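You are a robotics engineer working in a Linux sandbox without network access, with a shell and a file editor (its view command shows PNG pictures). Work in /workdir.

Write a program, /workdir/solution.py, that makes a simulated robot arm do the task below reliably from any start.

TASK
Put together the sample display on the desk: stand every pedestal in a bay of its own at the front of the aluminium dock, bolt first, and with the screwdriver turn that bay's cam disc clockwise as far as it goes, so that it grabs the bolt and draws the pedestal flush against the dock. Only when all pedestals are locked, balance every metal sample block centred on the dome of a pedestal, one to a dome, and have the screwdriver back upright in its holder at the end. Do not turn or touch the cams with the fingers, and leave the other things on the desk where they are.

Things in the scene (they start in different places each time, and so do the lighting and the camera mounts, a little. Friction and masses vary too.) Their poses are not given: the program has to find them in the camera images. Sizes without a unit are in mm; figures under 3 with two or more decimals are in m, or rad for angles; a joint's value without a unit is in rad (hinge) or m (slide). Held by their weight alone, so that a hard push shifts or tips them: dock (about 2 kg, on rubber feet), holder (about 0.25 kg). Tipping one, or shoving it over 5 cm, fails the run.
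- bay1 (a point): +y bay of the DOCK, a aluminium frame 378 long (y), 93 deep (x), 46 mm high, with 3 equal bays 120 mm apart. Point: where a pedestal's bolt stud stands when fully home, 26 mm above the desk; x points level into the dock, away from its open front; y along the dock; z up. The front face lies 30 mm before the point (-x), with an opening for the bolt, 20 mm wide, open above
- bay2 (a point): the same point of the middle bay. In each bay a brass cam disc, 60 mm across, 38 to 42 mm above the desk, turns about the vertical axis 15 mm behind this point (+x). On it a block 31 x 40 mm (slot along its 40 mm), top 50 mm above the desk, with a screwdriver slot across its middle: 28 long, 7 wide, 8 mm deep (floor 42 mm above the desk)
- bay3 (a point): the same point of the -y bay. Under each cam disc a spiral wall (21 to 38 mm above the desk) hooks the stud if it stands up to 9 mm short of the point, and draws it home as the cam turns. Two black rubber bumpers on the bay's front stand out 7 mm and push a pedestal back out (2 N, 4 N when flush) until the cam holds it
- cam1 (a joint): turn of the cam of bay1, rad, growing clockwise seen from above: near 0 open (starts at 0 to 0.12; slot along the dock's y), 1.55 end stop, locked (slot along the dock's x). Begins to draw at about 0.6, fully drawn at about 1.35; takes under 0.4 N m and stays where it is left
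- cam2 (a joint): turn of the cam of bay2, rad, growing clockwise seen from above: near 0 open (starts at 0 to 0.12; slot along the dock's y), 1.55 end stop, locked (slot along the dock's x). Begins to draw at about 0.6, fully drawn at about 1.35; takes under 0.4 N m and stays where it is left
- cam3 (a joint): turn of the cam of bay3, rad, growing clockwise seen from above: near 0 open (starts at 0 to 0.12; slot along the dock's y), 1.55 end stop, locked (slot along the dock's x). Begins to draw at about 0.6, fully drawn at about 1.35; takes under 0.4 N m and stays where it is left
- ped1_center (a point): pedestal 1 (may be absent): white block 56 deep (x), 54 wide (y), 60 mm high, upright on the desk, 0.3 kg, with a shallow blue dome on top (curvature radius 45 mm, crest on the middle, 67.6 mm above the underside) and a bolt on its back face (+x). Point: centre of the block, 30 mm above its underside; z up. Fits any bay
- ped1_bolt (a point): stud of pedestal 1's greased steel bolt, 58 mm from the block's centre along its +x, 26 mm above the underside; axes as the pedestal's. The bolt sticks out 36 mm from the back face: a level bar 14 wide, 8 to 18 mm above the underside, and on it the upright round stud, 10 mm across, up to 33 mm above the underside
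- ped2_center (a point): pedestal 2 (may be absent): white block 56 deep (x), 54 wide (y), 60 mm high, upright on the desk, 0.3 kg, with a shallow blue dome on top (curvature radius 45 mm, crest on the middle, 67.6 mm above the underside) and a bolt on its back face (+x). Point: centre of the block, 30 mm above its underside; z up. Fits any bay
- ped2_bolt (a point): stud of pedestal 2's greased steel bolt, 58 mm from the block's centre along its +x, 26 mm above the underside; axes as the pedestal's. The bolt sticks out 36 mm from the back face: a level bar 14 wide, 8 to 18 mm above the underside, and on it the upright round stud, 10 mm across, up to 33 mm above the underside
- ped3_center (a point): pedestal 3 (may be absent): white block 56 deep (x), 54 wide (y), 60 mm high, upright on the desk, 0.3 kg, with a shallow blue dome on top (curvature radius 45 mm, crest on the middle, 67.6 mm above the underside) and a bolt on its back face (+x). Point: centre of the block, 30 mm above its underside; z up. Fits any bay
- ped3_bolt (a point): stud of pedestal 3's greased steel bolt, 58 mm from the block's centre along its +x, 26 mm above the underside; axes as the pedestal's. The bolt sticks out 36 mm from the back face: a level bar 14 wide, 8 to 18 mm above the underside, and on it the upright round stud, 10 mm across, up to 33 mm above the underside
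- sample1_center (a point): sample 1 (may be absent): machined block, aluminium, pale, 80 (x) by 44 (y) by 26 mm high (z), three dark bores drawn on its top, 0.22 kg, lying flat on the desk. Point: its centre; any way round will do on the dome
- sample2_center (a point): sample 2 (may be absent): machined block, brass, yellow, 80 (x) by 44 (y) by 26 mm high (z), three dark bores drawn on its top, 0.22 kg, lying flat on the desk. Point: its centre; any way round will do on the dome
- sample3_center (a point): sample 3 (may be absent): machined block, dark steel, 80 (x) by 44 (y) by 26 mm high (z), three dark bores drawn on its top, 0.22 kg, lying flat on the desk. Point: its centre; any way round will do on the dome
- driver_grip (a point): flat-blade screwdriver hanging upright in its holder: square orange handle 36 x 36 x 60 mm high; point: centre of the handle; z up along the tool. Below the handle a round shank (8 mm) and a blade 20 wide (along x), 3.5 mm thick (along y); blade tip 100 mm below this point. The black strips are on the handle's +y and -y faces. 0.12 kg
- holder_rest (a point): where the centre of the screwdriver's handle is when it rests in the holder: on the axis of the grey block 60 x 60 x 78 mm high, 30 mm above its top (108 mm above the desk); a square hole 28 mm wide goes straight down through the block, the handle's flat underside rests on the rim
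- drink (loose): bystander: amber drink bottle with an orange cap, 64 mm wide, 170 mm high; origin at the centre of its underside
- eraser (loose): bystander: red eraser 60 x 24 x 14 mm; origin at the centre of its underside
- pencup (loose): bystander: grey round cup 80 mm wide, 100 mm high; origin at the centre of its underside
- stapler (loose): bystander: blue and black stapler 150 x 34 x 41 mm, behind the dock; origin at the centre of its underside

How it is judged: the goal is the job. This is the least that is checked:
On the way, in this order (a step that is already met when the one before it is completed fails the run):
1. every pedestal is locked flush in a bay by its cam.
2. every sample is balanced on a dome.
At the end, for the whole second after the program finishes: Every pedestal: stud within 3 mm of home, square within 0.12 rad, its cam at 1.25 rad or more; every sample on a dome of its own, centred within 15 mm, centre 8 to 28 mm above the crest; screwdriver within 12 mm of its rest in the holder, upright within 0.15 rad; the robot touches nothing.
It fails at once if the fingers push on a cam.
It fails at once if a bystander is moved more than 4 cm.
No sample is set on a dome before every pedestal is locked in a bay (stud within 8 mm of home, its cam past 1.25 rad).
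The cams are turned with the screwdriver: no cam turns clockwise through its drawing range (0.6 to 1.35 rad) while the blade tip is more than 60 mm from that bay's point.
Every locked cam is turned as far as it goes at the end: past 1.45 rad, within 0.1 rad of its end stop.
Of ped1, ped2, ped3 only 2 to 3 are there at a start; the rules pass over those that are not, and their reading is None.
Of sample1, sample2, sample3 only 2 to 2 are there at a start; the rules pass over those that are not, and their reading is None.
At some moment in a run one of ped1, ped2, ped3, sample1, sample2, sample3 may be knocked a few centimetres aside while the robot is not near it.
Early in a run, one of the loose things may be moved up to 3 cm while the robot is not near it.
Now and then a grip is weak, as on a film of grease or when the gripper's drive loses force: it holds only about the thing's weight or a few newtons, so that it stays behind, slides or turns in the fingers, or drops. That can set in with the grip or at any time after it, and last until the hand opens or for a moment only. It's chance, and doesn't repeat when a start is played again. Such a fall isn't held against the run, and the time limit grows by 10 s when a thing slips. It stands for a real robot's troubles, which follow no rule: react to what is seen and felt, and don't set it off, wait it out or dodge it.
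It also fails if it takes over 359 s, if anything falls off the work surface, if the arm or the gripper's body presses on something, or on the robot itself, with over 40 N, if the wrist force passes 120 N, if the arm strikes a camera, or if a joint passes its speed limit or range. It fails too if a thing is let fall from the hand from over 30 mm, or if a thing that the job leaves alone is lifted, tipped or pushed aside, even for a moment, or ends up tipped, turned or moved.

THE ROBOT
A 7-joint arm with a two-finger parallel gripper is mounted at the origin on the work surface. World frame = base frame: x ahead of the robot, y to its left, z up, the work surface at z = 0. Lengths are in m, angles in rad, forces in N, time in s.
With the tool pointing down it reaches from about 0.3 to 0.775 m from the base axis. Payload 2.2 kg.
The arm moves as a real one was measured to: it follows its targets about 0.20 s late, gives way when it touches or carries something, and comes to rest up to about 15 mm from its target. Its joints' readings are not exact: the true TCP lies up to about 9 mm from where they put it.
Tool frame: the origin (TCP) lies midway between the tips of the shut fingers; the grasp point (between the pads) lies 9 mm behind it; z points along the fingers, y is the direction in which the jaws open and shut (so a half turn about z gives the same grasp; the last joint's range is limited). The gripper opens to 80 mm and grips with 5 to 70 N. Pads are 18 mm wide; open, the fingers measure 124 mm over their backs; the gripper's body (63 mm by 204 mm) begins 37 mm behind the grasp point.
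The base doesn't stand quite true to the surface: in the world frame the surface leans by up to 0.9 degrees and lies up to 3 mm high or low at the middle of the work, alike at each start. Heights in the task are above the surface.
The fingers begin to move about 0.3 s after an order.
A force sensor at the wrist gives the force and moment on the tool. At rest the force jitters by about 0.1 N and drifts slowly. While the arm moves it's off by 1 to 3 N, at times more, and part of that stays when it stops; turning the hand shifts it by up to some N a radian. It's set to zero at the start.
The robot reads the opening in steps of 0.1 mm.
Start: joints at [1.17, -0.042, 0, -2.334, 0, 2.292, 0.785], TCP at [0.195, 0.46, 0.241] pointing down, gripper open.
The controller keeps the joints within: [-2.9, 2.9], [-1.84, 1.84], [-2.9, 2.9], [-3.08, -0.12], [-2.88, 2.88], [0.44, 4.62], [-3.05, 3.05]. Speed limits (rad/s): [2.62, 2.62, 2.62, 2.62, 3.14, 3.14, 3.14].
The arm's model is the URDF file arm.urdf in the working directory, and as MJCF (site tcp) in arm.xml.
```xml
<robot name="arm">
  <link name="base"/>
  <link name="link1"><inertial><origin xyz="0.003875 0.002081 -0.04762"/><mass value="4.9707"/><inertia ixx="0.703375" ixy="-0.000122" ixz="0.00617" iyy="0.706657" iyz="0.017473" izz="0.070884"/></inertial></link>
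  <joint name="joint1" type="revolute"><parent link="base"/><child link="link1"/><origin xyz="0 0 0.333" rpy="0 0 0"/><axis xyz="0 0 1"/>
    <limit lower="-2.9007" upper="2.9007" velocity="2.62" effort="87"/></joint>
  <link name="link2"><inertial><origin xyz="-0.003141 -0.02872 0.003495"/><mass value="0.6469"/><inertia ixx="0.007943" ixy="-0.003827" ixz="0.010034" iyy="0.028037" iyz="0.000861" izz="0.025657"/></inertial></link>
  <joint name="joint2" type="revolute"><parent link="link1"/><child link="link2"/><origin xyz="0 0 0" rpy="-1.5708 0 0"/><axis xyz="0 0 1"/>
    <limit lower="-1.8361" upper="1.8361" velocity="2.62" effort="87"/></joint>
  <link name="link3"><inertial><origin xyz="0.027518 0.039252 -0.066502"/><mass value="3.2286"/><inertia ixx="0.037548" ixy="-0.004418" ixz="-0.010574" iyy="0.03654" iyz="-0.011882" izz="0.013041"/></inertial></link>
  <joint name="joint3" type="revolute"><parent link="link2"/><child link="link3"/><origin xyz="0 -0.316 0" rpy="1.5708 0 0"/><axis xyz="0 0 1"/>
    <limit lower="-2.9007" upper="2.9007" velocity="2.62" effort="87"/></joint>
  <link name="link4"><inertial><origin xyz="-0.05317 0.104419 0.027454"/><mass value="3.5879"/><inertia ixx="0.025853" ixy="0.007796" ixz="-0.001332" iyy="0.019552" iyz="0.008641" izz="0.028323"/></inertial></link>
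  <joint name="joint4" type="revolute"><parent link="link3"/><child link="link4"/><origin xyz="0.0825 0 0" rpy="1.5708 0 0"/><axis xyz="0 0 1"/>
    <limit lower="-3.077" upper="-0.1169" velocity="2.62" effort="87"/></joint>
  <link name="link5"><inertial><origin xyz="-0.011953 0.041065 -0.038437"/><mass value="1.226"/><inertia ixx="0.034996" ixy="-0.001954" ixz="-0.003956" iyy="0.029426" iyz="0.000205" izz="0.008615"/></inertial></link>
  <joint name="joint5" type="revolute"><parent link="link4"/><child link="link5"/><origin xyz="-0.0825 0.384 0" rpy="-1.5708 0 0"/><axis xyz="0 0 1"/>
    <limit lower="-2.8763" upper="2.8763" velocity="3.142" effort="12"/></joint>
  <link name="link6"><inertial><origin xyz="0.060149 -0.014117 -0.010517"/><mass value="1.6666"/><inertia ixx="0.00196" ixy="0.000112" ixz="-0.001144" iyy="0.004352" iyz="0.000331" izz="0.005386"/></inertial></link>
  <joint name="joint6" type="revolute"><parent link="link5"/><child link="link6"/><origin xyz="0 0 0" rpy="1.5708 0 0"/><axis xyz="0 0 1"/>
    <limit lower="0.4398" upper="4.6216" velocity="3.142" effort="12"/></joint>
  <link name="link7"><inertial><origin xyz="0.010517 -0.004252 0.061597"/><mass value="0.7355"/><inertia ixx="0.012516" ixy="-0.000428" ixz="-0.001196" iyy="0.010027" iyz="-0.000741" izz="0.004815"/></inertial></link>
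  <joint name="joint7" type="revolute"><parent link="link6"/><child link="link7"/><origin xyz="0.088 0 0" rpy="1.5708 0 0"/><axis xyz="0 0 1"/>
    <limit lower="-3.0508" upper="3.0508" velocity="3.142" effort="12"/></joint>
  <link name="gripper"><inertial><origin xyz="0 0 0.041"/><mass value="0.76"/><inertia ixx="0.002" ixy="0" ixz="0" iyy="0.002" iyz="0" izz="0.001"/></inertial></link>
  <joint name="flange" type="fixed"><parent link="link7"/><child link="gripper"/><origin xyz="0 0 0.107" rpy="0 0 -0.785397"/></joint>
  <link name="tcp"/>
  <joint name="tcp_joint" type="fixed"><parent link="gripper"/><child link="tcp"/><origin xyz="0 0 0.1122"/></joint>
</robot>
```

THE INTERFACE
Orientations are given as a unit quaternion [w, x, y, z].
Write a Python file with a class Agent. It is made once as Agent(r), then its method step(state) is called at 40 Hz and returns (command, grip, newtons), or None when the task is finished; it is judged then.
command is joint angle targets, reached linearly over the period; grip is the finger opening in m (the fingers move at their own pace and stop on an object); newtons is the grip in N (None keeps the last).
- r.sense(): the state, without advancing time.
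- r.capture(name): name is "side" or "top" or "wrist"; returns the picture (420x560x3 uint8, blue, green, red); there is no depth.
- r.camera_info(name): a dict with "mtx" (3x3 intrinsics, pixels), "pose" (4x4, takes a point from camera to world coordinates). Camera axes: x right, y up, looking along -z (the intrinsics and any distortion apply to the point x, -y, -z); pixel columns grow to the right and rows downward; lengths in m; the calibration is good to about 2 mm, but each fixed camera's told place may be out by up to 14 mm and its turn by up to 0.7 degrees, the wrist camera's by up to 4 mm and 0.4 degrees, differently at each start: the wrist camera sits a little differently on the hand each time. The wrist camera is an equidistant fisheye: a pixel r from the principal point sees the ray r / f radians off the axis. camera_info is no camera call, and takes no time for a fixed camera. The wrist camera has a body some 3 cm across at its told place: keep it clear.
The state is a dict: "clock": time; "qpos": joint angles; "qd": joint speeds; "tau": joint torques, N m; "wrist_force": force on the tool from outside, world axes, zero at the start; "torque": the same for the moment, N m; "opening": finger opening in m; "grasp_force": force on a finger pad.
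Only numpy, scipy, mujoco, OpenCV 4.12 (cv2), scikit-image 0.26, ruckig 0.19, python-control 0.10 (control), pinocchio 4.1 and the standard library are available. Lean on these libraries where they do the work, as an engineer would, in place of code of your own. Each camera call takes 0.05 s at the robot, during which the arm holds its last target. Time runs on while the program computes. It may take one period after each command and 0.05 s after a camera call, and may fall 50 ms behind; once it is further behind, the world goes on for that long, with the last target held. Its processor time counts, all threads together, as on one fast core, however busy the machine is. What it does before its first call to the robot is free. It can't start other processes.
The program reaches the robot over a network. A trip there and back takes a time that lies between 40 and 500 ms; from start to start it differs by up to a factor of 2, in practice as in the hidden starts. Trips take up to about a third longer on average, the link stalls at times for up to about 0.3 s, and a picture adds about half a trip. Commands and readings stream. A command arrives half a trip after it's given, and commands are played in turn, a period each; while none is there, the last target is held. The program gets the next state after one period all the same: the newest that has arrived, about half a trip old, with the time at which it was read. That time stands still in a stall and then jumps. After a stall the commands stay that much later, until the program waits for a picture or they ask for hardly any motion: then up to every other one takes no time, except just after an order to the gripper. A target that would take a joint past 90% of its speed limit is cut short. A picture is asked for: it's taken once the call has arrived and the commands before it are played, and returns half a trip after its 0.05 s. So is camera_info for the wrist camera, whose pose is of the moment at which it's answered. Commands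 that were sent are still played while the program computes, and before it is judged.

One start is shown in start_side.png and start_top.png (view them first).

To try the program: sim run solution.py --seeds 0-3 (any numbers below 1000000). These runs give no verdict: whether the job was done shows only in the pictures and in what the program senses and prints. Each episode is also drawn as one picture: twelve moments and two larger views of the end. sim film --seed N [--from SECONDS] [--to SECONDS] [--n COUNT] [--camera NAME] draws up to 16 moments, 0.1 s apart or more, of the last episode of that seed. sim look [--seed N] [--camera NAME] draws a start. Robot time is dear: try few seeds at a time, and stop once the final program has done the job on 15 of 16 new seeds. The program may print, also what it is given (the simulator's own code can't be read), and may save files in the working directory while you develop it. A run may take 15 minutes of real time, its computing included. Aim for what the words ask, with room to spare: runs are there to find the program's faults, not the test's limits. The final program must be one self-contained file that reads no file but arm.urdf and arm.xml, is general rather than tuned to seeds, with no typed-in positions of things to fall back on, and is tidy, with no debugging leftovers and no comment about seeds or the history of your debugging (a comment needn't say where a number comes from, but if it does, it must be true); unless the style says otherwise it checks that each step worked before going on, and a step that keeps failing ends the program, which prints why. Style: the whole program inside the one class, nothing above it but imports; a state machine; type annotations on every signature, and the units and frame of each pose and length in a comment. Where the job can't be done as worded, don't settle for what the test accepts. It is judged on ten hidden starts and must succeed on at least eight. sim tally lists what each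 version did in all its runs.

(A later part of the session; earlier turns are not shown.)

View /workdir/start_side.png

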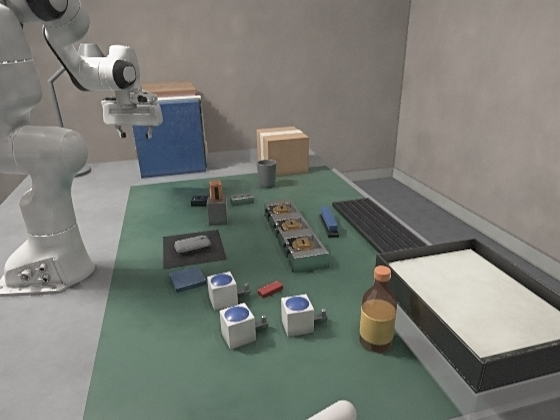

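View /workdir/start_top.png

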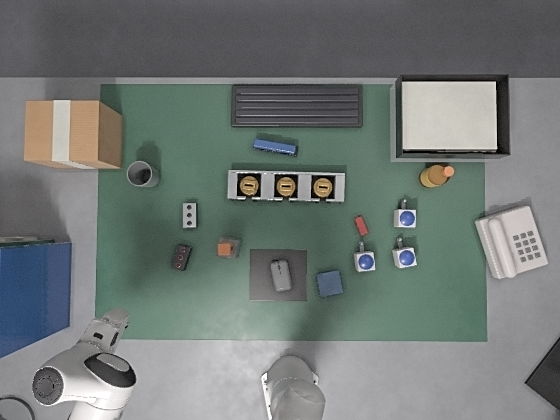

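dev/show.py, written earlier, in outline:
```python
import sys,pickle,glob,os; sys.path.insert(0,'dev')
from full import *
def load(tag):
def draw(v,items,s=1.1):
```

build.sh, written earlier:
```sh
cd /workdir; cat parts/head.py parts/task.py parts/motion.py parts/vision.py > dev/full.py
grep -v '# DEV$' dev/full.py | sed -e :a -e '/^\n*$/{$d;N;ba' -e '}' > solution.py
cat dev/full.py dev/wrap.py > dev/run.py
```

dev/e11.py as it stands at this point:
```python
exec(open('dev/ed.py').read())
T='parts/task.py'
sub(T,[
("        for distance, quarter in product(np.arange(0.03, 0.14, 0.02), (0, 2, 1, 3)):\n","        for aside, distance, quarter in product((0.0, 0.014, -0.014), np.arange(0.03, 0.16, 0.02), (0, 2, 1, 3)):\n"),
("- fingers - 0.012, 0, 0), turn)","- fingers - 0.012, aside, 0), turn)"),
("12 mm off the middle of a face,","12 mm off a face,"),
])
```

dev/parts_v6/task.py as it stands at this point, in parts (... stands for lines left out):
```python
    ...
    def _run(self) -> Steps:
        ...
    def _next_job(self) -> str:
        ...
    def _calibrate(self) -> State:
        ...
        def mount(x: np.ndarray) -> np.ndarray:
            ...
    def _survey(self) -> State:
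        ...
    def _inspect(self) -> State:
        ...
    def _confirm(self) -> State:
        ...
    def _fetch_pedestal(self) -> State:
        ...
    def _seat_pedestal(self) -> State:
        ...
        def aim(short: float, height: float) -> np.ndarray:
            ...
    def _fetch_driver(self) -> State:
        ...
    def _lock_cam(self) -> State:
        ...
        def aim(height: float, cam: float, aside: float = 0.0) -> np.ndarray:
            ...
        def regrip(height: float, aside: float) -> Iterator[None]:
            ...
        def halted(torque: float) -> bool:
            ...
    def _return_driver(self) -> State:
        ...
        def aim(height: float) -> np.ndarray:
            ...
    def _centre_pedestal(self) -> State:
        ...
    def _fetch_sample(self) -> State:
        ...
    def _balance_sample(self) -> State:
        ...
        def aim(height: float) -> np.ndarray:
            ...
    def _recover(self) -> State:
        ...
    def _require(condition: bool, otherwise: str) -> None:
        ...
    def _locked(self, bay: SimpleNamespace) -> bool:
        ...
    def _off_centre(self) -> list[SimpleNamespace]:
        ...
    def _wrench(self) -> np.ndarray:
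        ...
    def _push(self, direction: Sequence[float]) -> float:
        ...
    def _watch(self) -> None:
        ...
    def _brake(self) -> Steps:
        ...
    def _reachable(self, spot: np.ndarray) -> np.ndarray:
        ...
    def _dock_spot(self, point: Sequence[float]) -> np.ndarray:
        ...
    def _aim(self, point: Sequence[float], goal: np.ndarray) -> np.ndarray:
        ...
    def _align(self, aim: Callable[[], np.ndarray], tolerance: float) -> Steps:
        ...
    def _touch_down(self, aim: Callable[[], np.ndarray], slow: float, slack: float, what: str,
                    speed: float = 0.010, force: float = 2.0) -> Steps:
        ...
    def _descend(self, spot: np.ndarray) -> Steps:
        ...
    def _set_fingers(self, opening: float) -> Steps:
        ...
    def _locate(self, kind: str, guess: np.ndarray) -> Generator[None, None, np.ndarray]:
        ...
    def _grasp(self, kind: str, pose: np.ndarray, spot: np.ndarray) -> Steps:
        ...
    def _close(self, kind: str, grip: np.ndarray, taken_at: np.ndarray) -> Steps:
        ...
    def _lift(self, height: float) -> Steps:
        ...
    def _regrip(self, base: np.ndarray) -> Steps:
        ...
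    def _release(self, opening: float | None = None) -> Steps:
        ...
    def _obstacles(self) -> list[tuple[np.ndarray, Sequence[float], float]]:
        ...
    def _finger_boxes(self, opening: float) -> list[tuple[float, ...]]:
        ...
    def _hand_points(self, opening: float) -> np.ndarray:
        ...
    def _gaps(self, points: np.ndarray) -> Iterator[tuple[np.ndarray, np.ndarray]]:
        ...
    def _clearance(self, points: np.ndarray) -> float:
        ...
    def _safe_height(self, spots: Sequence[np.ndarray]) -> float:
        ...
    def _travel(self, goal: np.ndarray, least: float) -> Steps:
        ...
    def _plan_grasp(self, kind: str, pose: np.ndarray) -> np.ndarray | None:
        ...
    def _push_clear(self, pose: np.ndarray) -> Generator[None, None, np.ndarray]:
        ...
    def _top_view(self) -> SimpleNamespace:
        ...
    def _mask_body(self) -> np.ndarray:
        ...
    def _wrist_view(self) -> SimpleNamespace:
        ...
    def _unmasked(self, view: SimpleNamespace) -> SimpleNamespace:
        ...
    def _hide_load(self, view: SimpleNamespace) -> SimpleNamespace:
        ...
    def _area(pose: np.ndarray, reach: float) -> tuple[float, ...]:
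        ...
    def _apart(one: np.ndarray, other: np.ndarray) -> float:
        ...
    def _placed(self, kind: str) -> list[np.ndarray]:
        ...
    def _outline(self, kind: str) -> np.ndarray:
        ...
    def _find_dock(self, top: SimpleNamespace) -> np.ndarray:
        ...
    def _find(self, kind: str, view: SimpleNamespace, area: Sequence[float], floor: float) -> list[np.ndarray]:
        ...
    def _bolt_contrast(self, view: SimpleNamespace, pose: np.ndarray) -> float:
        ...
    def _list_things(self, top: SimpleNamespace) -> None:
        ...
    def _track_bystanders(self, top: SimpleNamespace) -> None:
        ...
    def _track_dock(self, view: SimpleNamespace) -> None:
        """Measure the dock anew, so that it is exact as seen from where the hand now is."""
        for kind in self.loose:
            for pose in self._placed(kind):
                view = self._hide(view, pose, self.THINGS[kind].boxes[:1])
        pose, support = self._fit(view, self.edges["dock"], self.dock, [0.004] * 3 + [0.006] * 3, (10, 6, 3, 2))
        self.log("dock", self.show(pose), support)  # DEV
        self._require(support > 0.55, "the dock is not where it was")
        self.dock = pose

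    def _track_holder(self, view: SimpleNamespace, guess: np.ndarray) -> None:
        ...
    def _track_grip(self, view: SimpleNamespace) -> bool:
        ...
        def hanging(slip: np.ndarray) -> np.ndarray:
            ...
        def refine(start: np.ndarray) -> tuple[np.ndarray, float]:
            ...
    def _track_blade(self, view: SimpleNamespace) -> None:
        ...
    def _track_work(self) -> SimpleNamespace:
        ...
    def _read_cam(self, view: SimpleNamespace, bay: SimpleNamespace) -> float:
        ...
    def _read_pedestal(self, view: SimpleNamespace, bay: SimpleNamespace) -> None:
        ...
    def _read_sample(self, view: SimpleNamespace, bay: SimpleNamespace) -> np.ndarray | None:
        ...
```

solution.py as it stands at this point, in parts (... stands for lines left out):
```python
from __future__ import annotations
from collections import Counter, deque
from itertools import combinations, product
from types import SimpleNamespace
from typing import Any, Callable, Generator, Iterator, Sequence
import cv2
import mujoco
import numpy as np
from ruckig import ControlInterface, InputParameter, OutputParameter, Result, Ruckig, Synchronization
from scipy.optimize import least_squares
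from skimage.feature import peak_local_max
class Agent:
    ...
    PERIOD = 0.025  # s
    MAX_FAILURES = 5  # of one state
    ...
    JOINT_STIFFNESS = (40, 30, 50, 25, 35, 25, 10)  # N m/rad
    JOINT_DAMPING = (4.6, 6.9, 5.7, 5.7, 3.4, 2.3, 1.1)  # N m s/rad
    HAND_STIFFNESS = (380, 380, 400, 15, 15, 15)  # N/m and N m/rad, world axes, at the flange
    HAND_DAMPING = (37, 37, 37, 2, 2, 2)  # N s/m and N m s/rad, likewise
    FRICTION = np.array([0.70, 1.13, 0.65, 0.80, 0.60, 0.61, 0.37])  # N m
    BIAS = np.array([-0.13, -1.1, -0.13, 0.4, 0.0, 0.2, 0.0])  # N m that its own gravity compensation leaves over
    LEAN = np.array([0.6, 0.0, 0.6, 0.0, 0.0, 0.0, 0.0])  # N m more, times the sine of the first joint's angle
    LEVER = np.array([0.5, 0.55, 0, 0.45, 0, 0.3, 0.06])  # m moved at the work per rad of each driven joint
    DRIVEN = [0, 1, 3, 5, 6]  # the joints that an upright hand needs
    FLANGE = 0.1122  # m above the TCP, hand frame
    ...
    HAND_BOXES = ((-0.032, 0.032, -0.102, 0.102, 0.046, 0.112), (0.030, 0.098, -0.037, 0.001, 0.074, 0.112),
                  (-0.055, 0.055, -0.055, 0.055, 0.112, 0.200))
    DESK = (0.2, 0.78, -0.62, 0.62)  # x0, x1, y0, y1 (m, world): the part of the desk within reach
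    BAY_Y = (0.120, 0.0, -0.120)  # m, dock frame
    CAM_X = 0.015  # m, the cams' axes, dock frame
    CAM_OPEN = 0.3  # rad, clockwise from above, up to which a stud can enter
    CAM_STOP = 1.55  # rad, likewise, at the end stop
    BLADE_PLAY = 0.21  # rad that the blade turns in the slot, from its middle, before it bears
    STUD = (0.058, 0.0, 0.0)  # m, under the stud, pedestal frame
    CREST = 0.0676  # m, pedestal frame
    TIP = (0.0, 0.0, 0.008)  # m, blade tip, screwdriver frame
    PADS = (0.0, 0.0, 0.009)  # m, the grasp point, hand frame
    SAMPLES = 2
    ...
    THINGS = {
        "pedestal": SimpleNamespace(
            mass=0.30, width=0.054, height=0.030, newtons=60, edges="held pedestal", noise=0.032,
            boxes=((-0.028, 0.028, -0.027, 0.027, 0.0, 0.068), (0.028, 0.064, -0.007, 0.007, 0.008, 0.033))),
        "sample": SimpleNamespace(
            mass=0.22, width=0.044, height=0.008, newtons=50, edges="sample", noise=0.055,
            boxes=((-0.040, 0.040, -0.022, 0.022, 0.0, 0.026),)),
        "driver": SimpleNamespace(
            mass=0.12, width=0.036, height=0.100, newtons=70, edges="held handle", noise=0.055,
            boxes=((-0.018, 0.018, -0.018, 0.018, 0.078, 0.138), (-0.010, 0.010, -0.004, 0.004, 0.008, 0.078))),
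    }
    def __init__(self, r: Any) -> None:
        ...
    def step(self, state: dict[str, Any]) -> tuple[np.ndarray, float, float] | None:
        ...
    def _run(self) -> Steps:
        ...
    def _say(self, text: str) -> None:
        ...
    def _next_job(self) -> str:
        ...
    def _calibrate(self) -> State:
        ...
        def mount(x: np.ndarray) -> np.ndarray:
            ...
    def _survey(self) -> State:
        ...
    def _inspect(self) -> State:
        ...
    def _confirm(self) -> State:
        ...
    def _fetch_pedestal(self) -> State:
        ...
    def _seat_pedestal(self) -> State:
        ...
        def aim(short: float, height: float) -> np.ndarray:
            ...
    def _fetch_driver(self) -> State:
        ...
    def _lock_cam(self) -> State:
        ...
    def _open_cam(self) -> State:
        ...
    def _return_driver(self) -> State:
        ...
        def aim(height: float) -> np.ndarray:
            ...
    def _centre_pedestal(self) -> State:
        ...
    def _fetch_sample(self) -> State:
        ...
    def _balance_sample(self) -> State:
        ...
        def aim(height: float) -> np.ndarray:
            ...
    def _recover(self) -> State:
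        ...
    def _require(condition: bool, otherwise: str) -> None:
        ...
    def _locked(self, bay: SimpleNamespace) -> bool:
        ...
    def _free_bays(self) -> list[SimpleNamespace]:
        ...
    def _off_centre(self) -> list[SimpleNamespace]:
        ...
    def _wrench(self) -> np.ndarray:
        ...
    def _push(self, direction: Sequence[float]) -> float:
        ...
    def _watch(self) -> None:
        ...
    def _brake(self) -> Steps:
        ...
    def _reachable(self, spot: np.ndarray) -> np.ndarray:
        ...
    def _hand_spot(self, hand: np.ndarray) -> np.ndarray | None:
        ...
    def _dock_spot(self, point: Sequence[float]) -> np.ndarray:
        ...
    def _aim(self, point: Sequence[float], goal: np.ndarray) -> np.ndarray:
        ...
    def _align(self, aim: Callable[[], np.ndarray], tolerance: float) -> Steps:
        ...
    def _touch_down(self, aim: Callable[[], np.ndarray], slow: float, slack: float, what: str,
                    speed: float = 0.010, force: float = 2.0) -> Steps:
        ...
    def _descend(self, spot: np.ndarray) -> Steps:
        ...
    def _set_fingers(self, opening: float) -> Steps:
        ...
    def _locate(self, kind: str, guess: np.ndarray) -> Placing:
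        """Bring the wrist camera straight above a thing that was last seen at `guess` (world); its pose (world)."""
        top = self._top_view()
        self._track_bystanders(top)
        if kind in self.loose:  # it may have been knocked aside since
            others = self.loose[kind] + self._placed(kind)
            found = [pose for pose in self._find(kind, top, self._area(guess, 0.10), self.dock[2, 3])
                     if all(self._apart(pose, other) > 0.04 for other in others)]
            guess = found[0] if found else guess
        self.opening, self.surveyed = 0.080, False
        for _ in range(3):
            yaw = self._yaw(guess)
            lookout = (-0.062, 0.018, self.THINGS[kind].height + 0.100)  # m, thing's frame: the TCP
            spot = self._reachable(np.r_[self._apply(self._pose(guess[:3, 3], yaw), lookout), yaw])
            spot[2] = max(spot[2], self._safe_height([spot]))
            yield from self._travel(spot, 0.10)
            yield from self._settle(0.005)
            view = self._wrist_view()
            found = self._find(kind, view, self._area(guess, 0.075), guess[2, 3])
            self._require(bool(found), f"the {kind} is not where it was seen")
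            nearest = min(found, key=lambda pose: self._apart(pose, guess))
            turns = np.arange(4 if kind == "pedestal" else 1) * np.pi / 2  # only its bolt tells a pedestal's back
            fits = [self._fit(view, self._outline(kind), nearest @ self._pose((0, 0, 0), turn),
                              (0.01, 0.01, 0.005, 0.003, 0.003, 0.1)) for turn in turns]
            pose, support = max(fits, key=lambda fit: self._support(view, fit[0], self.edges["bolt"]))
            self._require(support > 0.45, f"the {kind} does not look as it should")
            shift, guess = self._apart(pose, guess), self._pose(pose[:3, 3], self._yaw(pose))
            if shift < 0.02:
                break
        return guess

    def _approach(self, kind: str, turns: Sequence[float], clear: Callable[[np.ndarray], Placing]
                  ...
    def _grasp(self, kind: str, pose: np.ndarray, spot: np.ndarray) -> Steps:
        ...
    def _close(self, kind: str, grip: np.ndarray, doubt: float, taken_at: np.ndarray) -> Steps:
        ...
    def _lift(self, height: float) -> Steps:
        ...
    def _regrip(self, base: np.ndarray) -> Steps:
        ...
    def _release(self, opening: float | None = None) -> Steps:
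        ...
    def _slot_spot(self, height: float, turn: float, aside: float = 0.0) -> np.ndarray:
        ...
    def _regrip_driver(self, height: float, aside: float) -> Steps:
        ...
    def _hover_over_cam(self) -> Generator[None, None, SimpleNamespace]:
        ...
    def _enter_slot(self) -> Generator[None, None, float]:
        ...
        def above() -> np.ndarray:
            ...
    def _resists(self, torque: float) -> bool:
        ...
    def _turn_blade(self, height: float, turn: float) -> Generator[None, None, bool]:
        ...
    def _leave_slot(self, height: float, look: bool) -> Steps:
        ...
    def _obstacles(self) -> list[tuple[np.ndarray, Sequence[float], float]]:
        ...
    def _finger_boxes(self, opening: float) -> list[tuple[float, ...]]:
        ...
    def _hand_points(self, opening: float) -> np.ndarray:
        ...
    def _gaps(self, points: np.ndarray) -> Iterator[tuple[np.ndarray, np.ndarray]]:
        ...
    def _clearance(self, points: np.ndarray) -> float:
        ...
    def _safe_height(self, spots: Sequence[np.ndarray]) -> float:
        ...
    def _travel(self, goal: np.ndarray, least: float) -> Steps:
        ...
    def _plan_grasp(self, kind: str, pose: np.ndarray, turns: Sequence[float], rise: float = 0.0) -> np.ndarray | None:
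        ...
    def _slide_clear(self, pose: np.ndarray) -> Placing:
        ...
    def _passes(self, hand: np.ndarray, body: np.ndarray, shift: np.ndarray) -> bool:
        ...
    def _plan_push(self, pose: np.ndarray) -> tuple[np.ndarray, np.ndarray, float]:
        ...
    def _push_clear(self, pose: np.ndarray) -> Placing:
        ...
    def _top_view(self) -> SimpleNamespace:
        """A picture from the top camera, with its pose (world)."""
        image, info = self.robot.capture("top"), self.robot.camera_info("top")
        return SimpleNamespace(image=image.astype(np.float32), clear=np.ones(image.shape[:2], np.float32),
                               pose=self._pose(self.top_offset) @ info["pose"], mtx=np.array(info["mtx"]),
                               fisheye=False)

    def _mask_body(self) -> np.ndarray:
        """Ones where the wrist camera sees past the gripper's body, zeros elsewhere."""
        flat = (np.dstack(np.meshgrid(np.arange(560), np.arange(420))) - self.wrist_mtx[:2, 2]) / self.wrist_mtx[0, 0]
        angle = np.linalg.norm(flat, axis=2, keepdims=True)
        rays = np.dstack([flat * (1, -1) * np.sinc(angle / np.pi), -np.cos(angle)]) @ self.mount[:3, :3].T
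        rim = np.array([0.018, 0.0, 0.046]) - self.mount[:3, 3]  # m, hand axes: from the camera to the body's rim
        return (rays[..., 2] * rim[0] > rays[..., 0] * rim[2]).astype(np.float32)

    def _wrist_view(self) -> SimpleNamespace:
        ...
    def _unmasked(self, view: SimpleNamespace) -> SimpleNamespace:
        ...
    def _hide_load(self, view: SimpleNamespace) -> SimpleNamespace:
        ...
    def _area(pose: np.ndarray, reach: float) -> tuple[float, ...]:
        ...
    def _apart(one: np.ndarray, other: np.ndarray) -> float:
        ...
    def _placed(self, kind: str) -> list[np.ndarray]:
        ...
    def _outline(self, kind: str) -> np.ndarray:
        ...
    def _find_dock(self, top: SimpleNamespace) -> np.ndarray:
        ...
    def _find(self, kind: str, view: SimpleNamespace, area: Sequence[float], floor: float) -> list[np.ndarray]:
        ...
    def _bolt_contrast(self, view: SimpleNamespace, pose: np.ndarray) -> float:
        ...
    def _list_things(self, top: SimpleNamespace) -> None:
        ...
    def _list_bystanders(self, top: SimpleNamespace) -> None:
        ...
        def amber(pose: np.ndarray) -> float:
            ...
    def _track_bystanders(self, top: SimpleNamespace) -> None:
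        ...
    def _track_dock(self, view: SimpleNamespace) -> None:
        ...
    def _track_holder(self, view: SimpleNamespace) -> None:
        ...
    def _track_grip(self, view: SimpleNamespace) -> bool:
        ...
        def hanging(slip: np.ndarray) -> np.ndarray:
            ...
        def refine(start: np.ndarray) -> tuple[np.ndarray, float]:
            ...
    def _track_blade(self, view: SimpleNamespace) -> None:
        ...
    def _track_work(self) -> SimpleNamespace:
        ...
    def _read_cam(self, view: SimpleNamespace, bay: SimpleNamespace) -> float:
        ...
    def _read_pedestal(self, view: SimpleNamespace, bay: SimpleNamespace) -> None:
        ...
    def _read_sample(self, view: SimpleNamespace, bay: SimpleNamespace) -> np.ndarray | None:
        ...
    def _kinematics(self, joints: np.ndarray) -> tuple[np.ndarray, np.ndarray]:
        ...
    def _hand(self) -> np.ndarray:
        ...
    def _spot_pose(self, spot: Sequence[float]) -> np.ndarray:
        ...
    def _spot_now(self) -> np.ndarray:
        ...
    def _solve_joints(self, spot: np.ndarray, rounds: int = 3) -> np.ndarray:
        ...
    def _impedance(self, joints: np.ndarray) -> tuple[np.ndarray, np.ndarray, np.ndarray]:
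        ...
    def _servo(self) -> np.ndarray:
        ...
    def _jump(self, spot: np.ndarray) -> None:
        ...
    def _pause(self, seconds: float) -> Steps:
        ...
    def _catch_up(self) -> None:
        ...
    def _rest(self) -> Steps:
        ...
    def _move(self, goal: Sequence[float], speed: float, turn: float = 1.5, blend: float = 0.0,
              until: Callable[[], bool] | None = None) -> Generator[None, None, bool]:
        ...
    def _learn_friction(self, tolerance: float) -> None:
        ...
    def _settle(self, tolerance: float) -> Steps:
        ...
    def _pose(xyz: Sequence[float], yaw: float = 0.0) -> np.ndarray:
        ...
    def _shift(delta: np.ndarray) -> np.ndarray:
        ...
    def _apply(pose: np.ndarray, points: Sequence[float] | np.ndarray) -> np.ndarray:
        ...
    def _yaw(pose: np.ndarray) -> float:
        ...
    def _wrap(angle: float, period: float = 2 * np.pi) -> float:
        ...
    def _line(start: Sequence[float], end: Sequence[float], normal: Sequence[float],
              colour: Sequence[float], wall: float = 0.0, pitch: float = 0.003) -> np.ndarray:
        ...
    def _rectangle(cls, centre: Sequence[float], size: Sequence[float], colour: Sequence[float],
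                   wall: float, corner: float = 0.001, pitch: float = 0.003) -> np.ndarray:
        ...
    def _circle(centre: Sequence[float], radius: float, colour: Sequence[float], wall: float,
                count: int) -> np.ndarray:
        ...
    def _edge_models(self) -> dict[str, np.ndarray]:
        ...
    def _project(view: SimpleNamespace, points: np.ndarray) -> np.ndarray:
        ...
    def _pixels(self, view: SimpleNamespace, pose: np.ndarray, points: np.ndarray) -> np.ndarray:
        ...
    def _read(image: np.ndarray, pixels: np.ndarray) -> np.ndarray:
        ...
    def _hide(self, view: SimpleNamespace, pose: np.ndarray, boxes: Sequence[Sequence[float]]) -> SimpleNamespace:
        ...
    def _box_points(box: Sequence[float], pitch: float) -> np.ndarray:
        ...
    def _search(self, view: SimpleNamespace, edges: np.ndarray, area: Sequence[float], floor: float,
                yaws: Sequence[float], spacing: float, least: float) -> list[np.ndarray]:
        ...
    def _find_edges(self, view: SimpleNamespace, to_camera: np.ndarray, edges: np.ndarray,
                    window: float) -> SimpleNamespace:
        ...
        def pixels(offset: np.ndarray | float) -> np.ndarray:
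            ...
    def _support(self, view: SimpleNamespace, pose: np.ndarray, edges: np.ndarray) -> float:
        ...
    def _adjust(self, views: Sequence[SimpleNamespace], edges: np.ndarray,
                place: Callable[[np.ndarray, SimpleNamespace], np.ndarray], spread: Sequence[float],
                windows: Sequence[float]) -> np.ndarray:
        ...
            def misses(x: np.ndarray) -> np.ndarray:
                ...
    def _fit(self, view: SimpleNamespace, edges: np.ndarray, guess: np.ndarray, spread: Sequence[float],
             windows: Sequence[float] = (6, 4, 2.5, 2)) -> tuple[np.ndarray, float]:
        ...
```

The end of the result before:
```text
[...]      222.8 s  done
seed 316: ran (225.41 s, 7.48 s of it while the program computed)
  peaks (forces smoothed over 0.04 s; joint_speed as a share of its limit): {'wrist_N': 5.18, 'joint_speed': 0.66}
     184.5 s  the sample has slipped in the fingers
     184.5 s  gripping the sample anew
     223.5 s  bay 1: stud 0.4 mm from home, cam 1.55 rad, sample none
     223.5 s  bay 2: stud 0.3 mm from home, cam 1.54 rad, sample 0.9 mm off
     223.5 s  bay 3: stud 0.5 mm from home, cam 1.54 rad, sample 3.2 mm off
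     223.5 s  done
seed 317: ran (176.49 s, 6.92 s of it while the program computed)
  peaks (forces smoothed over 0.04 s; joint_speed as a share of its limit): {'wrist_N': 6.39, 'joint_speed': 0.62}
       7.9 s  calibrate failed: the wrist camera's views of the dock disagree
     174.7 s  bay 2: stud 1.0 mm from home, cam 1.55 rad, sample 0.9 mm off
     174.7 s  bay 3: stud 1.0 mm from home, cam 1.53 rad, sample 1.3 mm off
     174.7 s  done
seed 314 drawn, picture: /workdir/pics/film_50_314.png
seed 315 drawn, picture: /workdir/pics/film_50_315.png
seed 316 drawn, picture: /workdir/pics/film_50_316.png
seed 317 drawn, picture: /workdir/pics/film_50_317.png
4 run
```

```bash
cd /workdir; cat dev/run.py > dev/short.py; cat >> dev/short.py <<'EOF'
B2=Agent
class Agent(B2):
    def _support(s,v,p,e):
        u=B2._support(s,v,p,e)
        if e is s.edges['dock']: s.say('0 s  sup',v.id,round(u,2),s.show(p)); s.fits.append((v.id,e,p,u,None))
        return u
    def _next_job(s): return 'done'
EOF
sim run dev/short.py --seeds 317 | grep -v peaks; python dev/show.py last 0,1,2,3 1.6
```

View /workdir/m1.png

```text
seed 317: ran (23.56 s, 3.17 s of it while the program computed)
  printed:
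    tag 093455_425
    0 s  sup 2 0.94 [635.8 -45.2   6.9  -0.2  -0.1   3.4]
    0 s  sup 2 0.93 [635.8 -45.2   6.9  -0.2  -0.2   3.4]
    0 s  sup 1 0.2 [638.2 -44.8   6.9  -0.2  -0.3   3.5]
    0 s  sup 2 0.92 [638.2 -44.8   6.9  -0.2  -0.3   3.5]
    0 s  sup 3 0.98 [638.2 -44.8   6.9  -0.2  -0.3   3.5]
       7.9 s  calibrate failed: the wrist camera's views of the dock disagree
    0 s  sup 6 0.93 [636.  -45.1   6.8  -0.2  -0.1   3.5]
    0 s  sup 6 0.93 [636.  -45.1   6.8  -0.2  -0.1   3.5]
    0 s  sup 5 0.99 [638.6 -44.8   6.6  -0.3  -0.4   3.5]
    0 s  sup 6 0.91 [638.6 -44.8   6.6  -0.3  -0.4   3.5]
    0 s  sup 7 0.97 [638.6 -44.8   6.6  -0.3  -0.4   3.5]
      19.4 s  done
seed 317 drawn, picture: /workdir/pics/film_51_317.png
1 run
```

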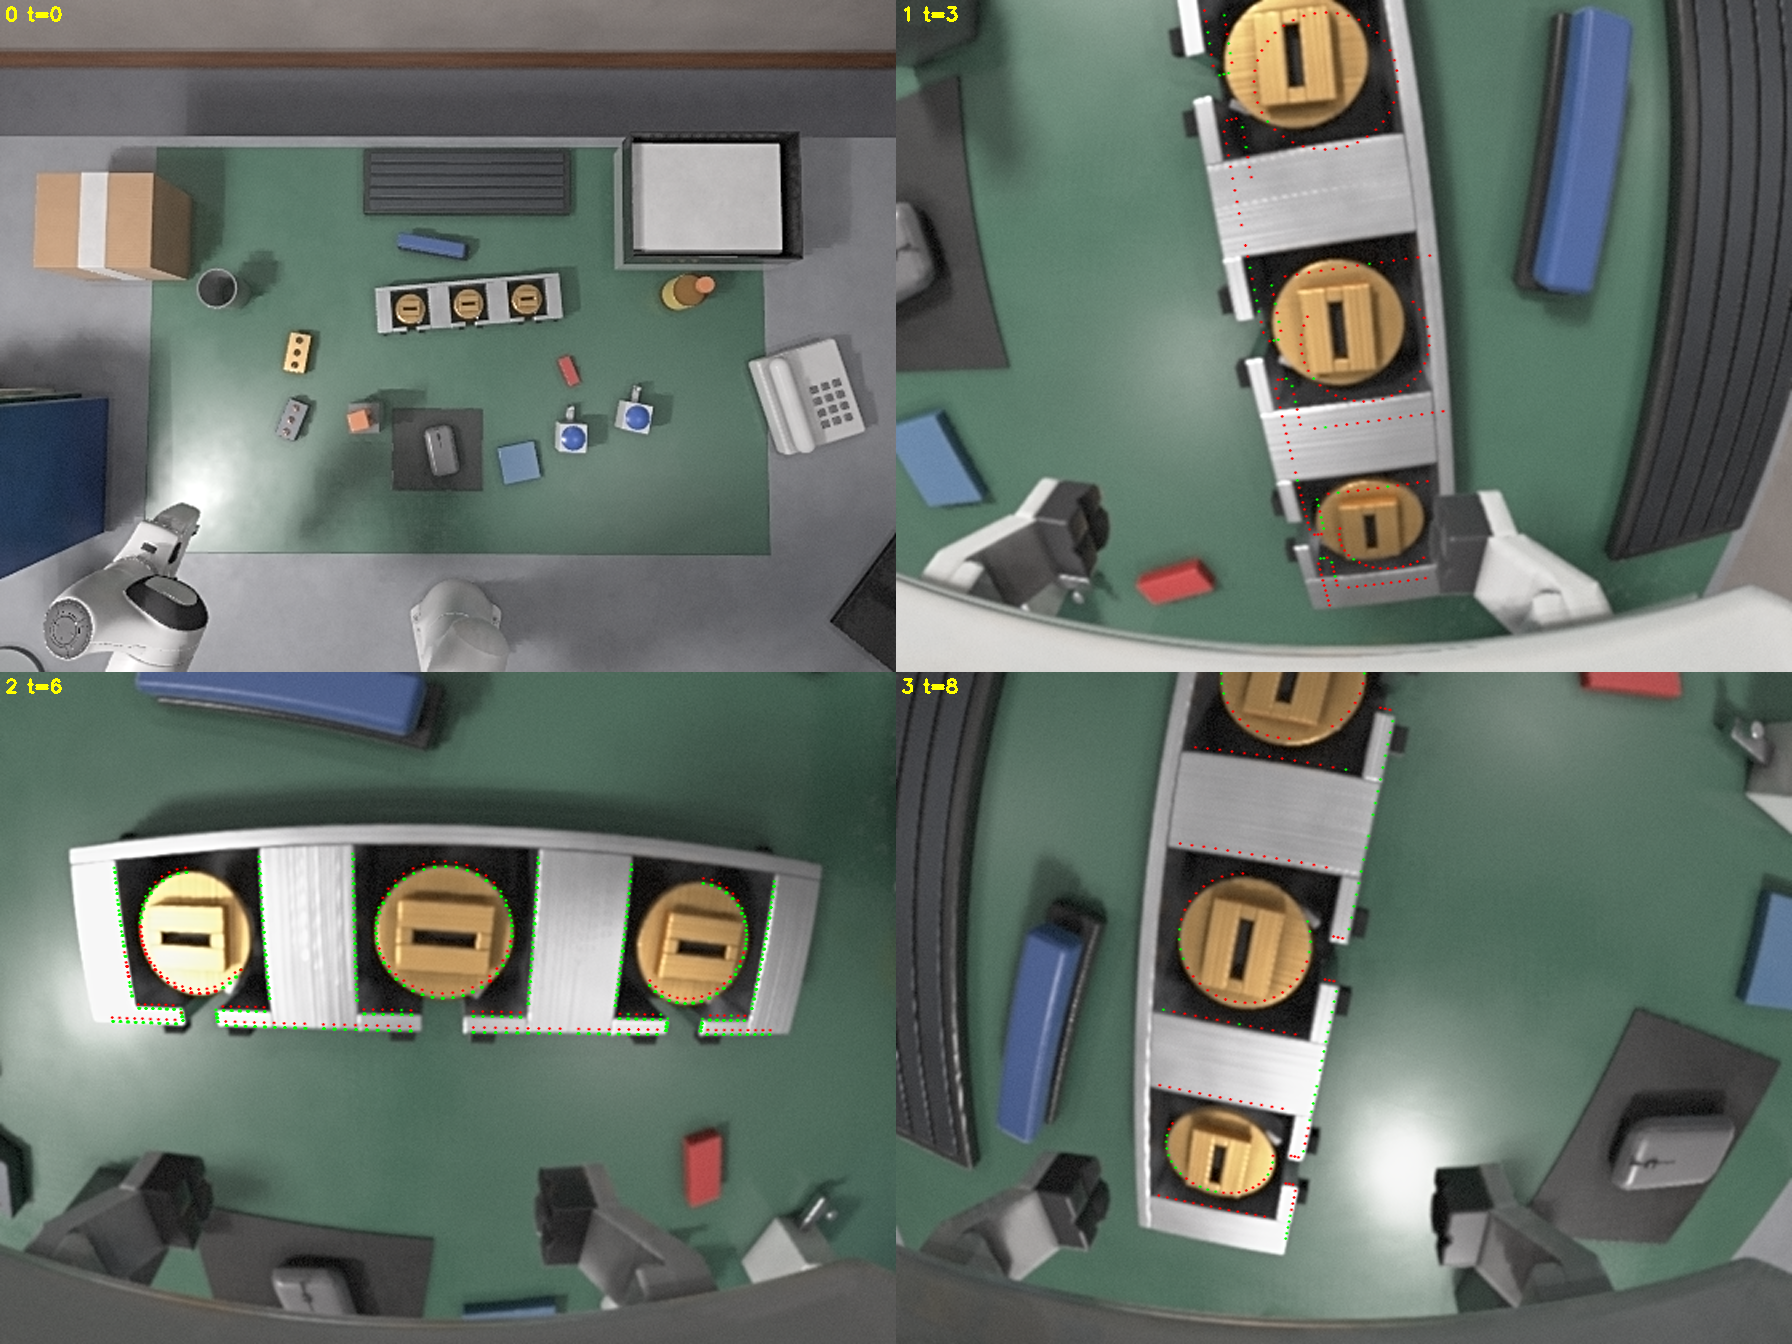

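```bash
cd /workdir; python - <<'EOF'
import sys; sys.path.insert(0,'dev')
from show import *
np.set_printoptions(precision=4,suppress=True,linewidth=200)
V,F,T=load('last')
for i in (1,5): print(V[i].t,V[i].hand[:3,3],A._yaw(V[i].hand),V[i].hand[:3,2])
m=(T[:,0]>V[1].t-1.0)&(T[:,0]<V[1].t+.5); print(T[m][:,:9])
EOF
```

```text
3.4417 [ 0.6234 -0.0273  0.1799] 1.4820746930028297 [-0.0021  0.0002  1.    ]
14.9167 [ 0.633  -0.0395  0.1798] 1.4902714580472534 [ 0.001  -0.0002  1.    ]
[[ 2.4667  0.5957  0.004   0.1839  1.4625  0.5428  0.0676  0.1936  1.42  ]
 [ 2.4917  0.6    -0.001   0.1833  1.4656  0.5494  0.0602  0.1927  1.4249]
 [ 2.5167  0.6039 -0.0055  0.1827  1.4685  0.556   0.0526  0.1919  1.4296]
 [ 2.525   0.6075 -0.0095  0.1822  1.4711  0.5582  0.0502  0.1916  1.4313]
 [ 2.5667  0.6107 -0.0131  0.1818  1.4734  0.5689  0.038   0.1902  1.4392]
 [ 2.5833  0.6135 -0.0163  0.1814  1.4755  0.5731  0.0332  0.1896  1.4423]
 [ 2.6083  0.6159 -0.0191  0.181   1.4772  0.5792  0.0263  0.1889  1.4468]
 [ 2.6417  0.6179 -0.0214  0.1807  1.4787  0.5867  0.0175  0.1878  1.4525]
 [ 2.6583  0.6195 -0.0232  0.1805  1.4799  0.5903  0.0133  0.1872  1.4551]
 [ 2.6917  0.6208 -0.0247  0.1803  1.4808  0.5969  0.0056  0.1862  1.46  ]
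 [ 2.7167  0.6217 -0.0257  0.1802  1.4815  0.6013  0.0004  0.1854  1.4635]
 [ 2.7417  0.6223 -0.0264  0.1801  1.4819  0.6052 -0.0044  0.1847  1.4665]
 [ 2.7667  0.6227 -0.0269  0.18    1.4822  0.6088 -0.0086  0.184   1.4693]
 [ 2.7917  0.6229 -0.0271  0.18    1.4824  0.612  -0.0124  0.1834  1.4718]
 [ 2.7917  0.623  -0.0272  0.18    1.4824  0.612  -0.0124  0.1834  1.4718]
 [ 2.8417  0.6231 -0.0272  0.18    1.4825  0.6171 -0.0188  0.1823  1.4759]
 [ 2.8667  0.6231 -0.0272  0.18    1.4825  0.619  -0.0212  0.1818  1.4776]
 [ 2.875   0.6231 -0.0272  0.18    1.4825  0.6196 -0.022   0.1817  1.4781]
 [ 2.9167  0.6231 -0.0272  0.18    1.4825  0.6218 -0.0248  0.181   1.48  ]
 [ 2.9333  0.6231 -0.0272  0.18    1.4825  0.6224 -0.0257  0.1808  1.4807]
 [ 2.9667  0.6231 -0.0272  0.18    1.4825  0.6232 -0.0268  0.1804  1.4814]
 [ 2.9917  0.6231 -0.0272  0.18    1.4825  0.6234 -0.0272  0.1802  1.4818]
 [ 3.125   0.6231 -0.0272  0.18    1.4825  0.6234 -0.0273  0.1799  1.4821]
 [ 3.15    0.6231 -0.0272  0.18    1.4825  0.6234 -0.0273  0.1799  1.4821]
 [ 3.175   0.6231 -0.0272  0.18    1.4825  0.6234 -0.0273  0.1799  1.4821]
 [ 3.2     0.6231 -0.0272  0.18    1.4825  0.6234 -0.0273  0.1799  1.4821]
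 [ 3.225   0.6231 -0.0272  0.18    1.4824  0.6234 -0.0273  0.1799  1.4821]
 [ 3.4667  0.6231 -0.0272  0.18    1.4821  0.6234 -0.0273  0.1799  1.482 ]
 [ 3.4917  0.6231 -0.0272  0.18    1.4814  0.6234 -0.0273  0.1799  1.4821]
 [ 3.5167  0.6231 -0.0272  0.18    1.48    0.6234 -0.0273  0.1799  1.482 ]
 [ 3.5417  0.6231 -0.0272  0.18    1.4776  0.6234 -0.0274  0.1799  1.482 ]
 [ 3.5667  0.6231 -0.0272  0.18    1.474   0.6234 -0.0273  0.1799  1.4821]
 [ 3.5917  0.6231 -0.0272  0.18    1.4691  0.6234 -0.0273  0.18    1.482 ]
 [ 3.6167  0.6231 -0.0272  0.18    1.4625  0.6234 -0.0273  0.1799  1.482 ]
 [ 3.6417  0.6231 -0.0272  0.18    1.454   0.6234 -0.0273  0.1799  1.4821]
 [ 3.6667  0.6231 -0.0272  0.18    1.4437  0.6234 -0.0274  0.1799  1.482 ]
 [ 3.6917  0.6231 -0.0272  0.18    1.4315  0.6234 -0.0273  0.1799  1.4821]
 [ 3.7167  0.6231 -0.0272  0.18    1.4175  0.6234 -0.0273  0.1799  1.4818]
 [ 3.7417  0.6231 -0.0272  0.18    1.4015  0.6234 -0.0273  0.1799  1.4809]
 [ 3.75    0.6231 -0.0272  0.18    1.3837  0.6234 -0.0273  0.1799  1.4804]
 [ 3.775   0.6231 -0.0272  0.18    1.364   0.6234 -0.0273  0.18    1.4782]
 [ 3.8083  0.6231 -0.0272  0.18    1.3425  0.6234 -0.0273  0.1799  1.4733]
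 [ 3.8417  0.6231 -0.0272  0.18    1.319   0.6234 -0.0273  0.1799  1.4655]
 [ 3.8667  0.6231 -0.0272  0.18    1.2937  0.6234 -0.0274  0.18    1.4575]
 [ 3.8917  0.6231 -0.0272  0.18    1.2665  0.6234 -0.0273  0.18    1.4476]
 [ 3.9167  0.6231 -0.0272  0.18    1.2375  0.6234 -0.0273  0.1799  1.4357]]
```

```bash
cd /workdir; python - <<'EOF'
exec(open('dev/ed.py').read())
T='parts/task.py'
sub(T,[('''        self.log("dock", self.show(pose), support)  # DEV
''','''        if support < 0.7:  # it may have been shifted
            yaws = self._yaw(self.dock) + np.arange(-0.09, 0.1, 0.03)
            for found in self._search(view, self.edges["dock"], self._area(self.dock, 0.04), self.dock[2, 3],
                                      yaws, 0.04, 0.15)[:1]:
                guess = found @ np.linalg.inv(self._pose(self.dock[:3, 3], self._yaw(self.dock))) @ self.dock
                other, other_support = self._fit(view, self.edges["dock"], guess, [0.004] * 3 + [0.006, 0.006, 0.02],
                                                 (12, 8, 4, 2))
                self.log("redock", self.show(other), other_support, support)  # DEV
                if other_support > support + 0.1:
                    pose, support = other, other_support
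        self.log("dock", self.show(pose), support)  # DEV
'''),
('''        if kind in self.loose:  # it may have been knocked aside since
            others = self.loose[kind] + self._placed(kind)
            found = [pose for pose in self._find(kind, top, self._area(guess, 0.10), self.dock[2, 3])
                     if all(self._apart(pose, other) > 0.04 for other in others)]
            guess = found[0] if found else guess
''','''        others = self.loose[kind] + self._placed(kind) if kind in self.loose else []
        seen = [pose for pose in self._find(kind, top, self._area(guess, 0.10), self.dock[2, 3])
                if all(self._apart(pose, other) > 0.04 for other in others)]
        guess = seen[0] if seen else guess  # it may have been knocked aside since
'''),
('''            if shift < 0.02:
                break
''','''            if shift < 0.02:
                break
        if seen and self._apart(seen[0], guess) < 0.04:
            self._correct_top((guess - seen[0])[:3, 3] * (1, 1, 0))
'''),
('''    def _mask_body(''','''    def _correct_top(self, offset: np.ndarray) -> None:
        """Move the top camera's place by `offset` (m, world axes), and with it the things listed from its pictures."""
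        self.top_offset += offset
        for pose in (*self.bystanders.values(), *self.loose["pedestal"], *self.loose["sample"]):
            pose[:3, 3] += offset
        self.log("top", offset * 1e3, self.top_offset * 1e3, self.show(self.bystanders["cap"]))  # DEV

    def _mask_body('''),
])
EOF
sh build.sh; awk 'length>120' solution.py; python -m pyflakes solution.py
cat dev/run.py > dev/short.py; cat >> dev/short.py <<'EOF'
B2=Agent
class Agent(B2):
    # spoil the believed dock and top offset as a shifted dock would
    def _calibrate(s):
        job=yield from B2._calibrate(s)
        h=int(s.tag[-1])*2.3; d=.028*np.array([np.cos(h),np.sin(h),0]); s.say('0 s  INJECT',d)
        s.dock=s._pose(d)@s.dock@s._pose((0,0,0),.03); s._correct_top(-d)
        return job
    def _fetch_driver(s):
        yield from s._locate('driver',s.driver)
        return 'done'
EOF
rm data/0*; sim run dev/short.py --seeds 317,130,106 | grep -v peaks; for f in data/0*.log; do grep -E "dock \[|top \[|locate|ped \[" $f | cut -c1-150; echo; done
```

```text
seed 317: ran (72.78 s, 4.58 s of it while the program computed)
  printed:
    tag 093606_425
       7.9 s  calibrate failed: the wrist camera's views of the dock disagree
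    0 s  INJECT [ 0.014 -0.025  0.   ]
      71.2 s  done
seed 130: ran (116.84 s, 8.0 s of it while the program computed)
  printed:
    tag 093607_433
    0 s  INJECT [0.023 0.016 0.   ]
      38.9 s  moving the pedestal to where the hand has room
      49.6 s  moving the pedestal to where the hand has room
      79.7 s  survey
      95.9 s  the pedestal has slipped in the fingers
      95.9 s  gripping the pedestal anew
     115.2 s  done
seed 106: ran (79.75 s, 5.03 s of it while the program computed)
  printed:
    tag 093607_440
    0 s  INJECT [0.028 0.    0.   ]
      15.6 s  moving the pedestal to where the hand has room
      78.2 s  done
seed 106 drawn, picture: /workdir/pics/film_54_106.png
seed 130 drawn, picture: /workdir/pics/film_54_130.png
seed 317 drawn, picture: /workdir/pics/film_54_317.png
3 run
     19.4 [v7] top [-13.533  24.513  -0.   ] [-7.988 21.073  6.559] [ 652.5 -443.5    6.6    0.     0.     0. ]
     24.5 [v9] locate pedestal [ 356.5 -215.5    6.6    0.     0.    -7.2] [ 367.4 -239.1    6.9   -0.1    0.    -4.3] 1.0
     25.8 [v10] locate pedestal [ 367.4 -239.1    6.9    0.     0.    -4.3] [ 367.8 -239.4    6.8   -0.1    0.    -4.3] 0.986
     25.8 [v10] top [ 11.283 -23.885   0.   ] [ 3.295 -2.811  6.559] [ 663.8 -467.4    6.6    0.     0.     0. ]
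     35.0 [v14] redock [638.7 -45.3   6.6  -0.4  -0.3   3.6] 0.946 0.146
     35.0 [v14] dock [638.7 -45.3   6.6  -0.4  -0.3   3.6] 0.946
     40.8 [v15] dock [638.2 -44.8   7.3  -0.1  -0.3   3.5] 0.853
     46.3 [v16] dock [638.4 -45.9   6.9  -0.2  -0.4   3.5] 0.966
     46.3 [v16] ped [-6.974 -0.049 -0.028] 0.002 1.0
     49.0 [v18] locate pedestal [ 409.8 -369.4    6.9    0.     0.    -7.2] [ 407.5 -369.1    7.3   -0.1    0.   -13. ] 0.957
     49.0 [v18] top [-2.272  0.291  0.   ] [ 1.023 -2.52   6.559] [ 661.5 -467.1    6.6    0.     0.     0. ]
     58.1 [v22] dock [640.  -46.4   6.2  -0.5  -0.3   3.7] 0.85
     62.5 [v23] dock [639.8 -45.7   6.7  -0.4  -0.3   3.7] 0.779
     68.4 [v24] dock [638.4 -45.8   6.9  -0.2  -0.3   3.5] 0.973
     68.4 [v24] ped [-6.828 -0.365 -0.009] -0.001 1.0
     68.4 [v24] ped [-7.062 -0.142  0.015] 0.002 1.0
     71.2 [v26] locate driver [408.  180.    6.9   0.    0.   14.3] [411.  180.3   5.9  -0.   -0.   14.7] 1.0
     71.2 [v26] top [ 3.032  0.304 -0.   ] [ 4.055 -2.217  6.559] [ 664.5 -466.8    6.6    0.     0.     0. ]

      8.2 [v3] top [-22.84  -16.196  -0.   ] [-19.271 -27.709   6.013] [ 643.2 -478.2    6.     0.     0.     0. ]
     13.8 [v5] locate pedestal [ 373.2 -250.2    6.     0.     0.    14.3] [ 392.3 -234.8    6.2   -0.    -0.    13.8] 0.984
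     15.1 [v6] locate pedestal [ 392.3 -234.8    6.2    0.     0.    13.8] [ 392.4 -234.4    6.2   -0.     0.    13.8] 0.993
     15.1 [v6] top [19.243 15.788  0.   ] [ -0.028 -11.921   6.013] [ 662.4 -462.4    6.     0.     0.     0. ]
     24.5 [v10] redock [602.  -38.9   6.4  -0.3  -0.6  -2.4] 0.789 0.242
     24.5 [v10] dock [602.  -38.9   6.4  -0.3  -0.6  -2.4] 0.789
     30.3 [v11] dock [602.4 -38.5   6.9   0.1  -0.5  -2.8] 0.75
     36.1 [v12] dock [602.4 -39.6   6.3  -0.1  -0.5  -2.6] 0.929
     36.1 [v12] ped [-7.531 -0.252  0.021] -0.004 1.0
     38.9 [v14] locate pedestal [ 548.4 -406.4    6.3    0.     0.     0. ] [ 548.3 -408.7    6.5   -0.1    0.    -2.5] 0.993
     38.9 [v14] top [-0.093 -2.252  0.   ] [ -0.121 -14.173   6.013] [ 662.3 -464.7    6.     0.     0.     0. ]
     49.6 [v16] locate pedestal [ 573.3 -365.4    6.5    0.     0.    -2.5] [ 571.9 -368.4    6.5   -0.     0.    17.7] 0.993
     60.3 [v18] locate pedestal [ 556.9 -342.4    6.5    0.     0.    17.7] [ 557.8 -344.2    6.3   -0.     0.1   17.7] 0.993
     69.5 [v22] dock [602.8 -40.4   5.7  -0.4  -0.5  -2.3] 0.8
     73.7 [v23] redock [602.9 -39.8   6.5  -0.2  -0.5  -2.4] 0.621 0.591
     73.7 [v23] dock [602.6 -39.8   6.6  -0.2  -0.6  -2.2] 0.591
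     79.7 [v24] dock [602.5 -39.7   6.3  -0.2  -0.6  -2.5] 0.938
     79.7 [v24] ped [-7.161 -0.978  0.048] 0.007 0.98
     87.8 [v26] dock [602.5 -39.6   6.3  -0.2  -0.6  -2.5] 0.929
     87.8 [v26] ped [-7.145 -1.099  0.058] 0.005 0.96
     89.8 [v28] locate pedestal [474.  -30.    6.3   0.    0.   -7.2] [476.9 -25.8   6.2  -0.    0.   -9.1] 0.986
    102.7 [v34] dock [602.2 -39.2   6.3  -0.3  -0.6  -2.4] 0.764
    107.0 [v35] dock [602.2 -38.6   6.9   0.1  -0.6  -2.8] 0.805
    112.6 [v36] dock [602.5 -39.6   6.3  -0.1  -0.6  -2.5] 0.92
    112.6 [v36] ped [-7.496  0.365  0.045] 0.001 1.0
    112.6 [v36] ped [-7.149 -0.901  0.058] 0.009 0.95
    115.2 [v38] locate driver [386.  188.    6.3   0.    0.   28.6] [390.9 196.6   5.4  -0.   -0.   30.4] 1.0
    115.2 [v38] top [ 4.896  8.61  -0.   ] [ 4.775 -5.563  6.013] [ 667.2 -456.1    6.     0.     0.     0. ]

      8.8 [v3] top [-28.  -0.  -0.] [-22.05    1.204   7.454] [ 636.  -464.     7.5    0.     0.     0. ]
     14.2 [v5] locate pedestal [ 536.  -408.     7.5    0.     0.   -21.5] [ 558.7 -410.6    8.5   -0.1    0.   -26.4] 0.975
     15.6 [v6] locate pedestal [ 558.7 -410.6    8.5    0.     0.   -26.4] [ 559.  -410.     8.9    0.    -0.   -24.9] 0.732
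     15.6 [v6] top [23.02  -2.014  0.   ] [ 0.97  -0.81   7.454] [ 659.  -466.     7.5    0.     0.     0. ]
     29.8 [v8] locate pedestal [ 534.  -366.7    8.9    0.     0.   -24.9] [ 534.6 -369.8    8.4   -0.1    0.   -25.9] 0.993
     40.1 [v12] redock [628.5 -42.8   7.6  -0.3  -0.5  -1.9] 0.746 0.212
     40.1 [v12] dock [628.5 -42.8   7.6  -0.3  -0.5  -1.9] 0.746
     45.7 [v13] dock [628.7 -42.7   8.5   0.   -0.5  -2.2] 0.822
     51.3 [v14] dock [628.7 -43.5   7.9  -0.1  -0.5  -2. ] 0.959
     51.3 [v14] ped [-7.108 -0.726  0.026] -0.004 0.98
     54.6 [v16] locate pedestal [ 393.  -390.     7.9    0.     0.   -14.3] [ 392.9 -390.1    8.4   -0.1    0.   -19.3] 1.0
     54.6 [v16] top [-0.111 -0.098  0.   ] [ 0.858 -0.908  7.454] [ 660.9 -466.1    7.5    0.     0.     0. ]
     64.5 [v20] dock [630.  -44.4   7.5  -0.4  -0.5  -1.7] 0.807
     69.1 [v21] redock [629.9 -43.8   8.2  -0.3  -0.5  -1.7] 0.522 0.582
     69.1 [v21] dock [629.6 -43.8   8.2  -0.2  -0.5  -1.6] 0.582
     75.3 [v22] dock [628.8 -43.4   7.9  -0.2  -0.5  -2. ] 0.961
     75.3 [v22] ped [-7.374 -0.451  0.031] -0.001 0.98
     75.3 [v22] ped [-7.048 -0.935  0.059] 0.008 0.98
     78.2 [v24] locate driver [394.  216.    7.9   0.    0.   14.3] [395.2 222.6   7.7  -0.   -0.   13.6] 1.0
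     78.2 [v24] top [ 1.223  6.633 -0.   ] [2.082 5.726 7.454] [ 660.1 -459.5    7.5    0.     0.     0. ]
```

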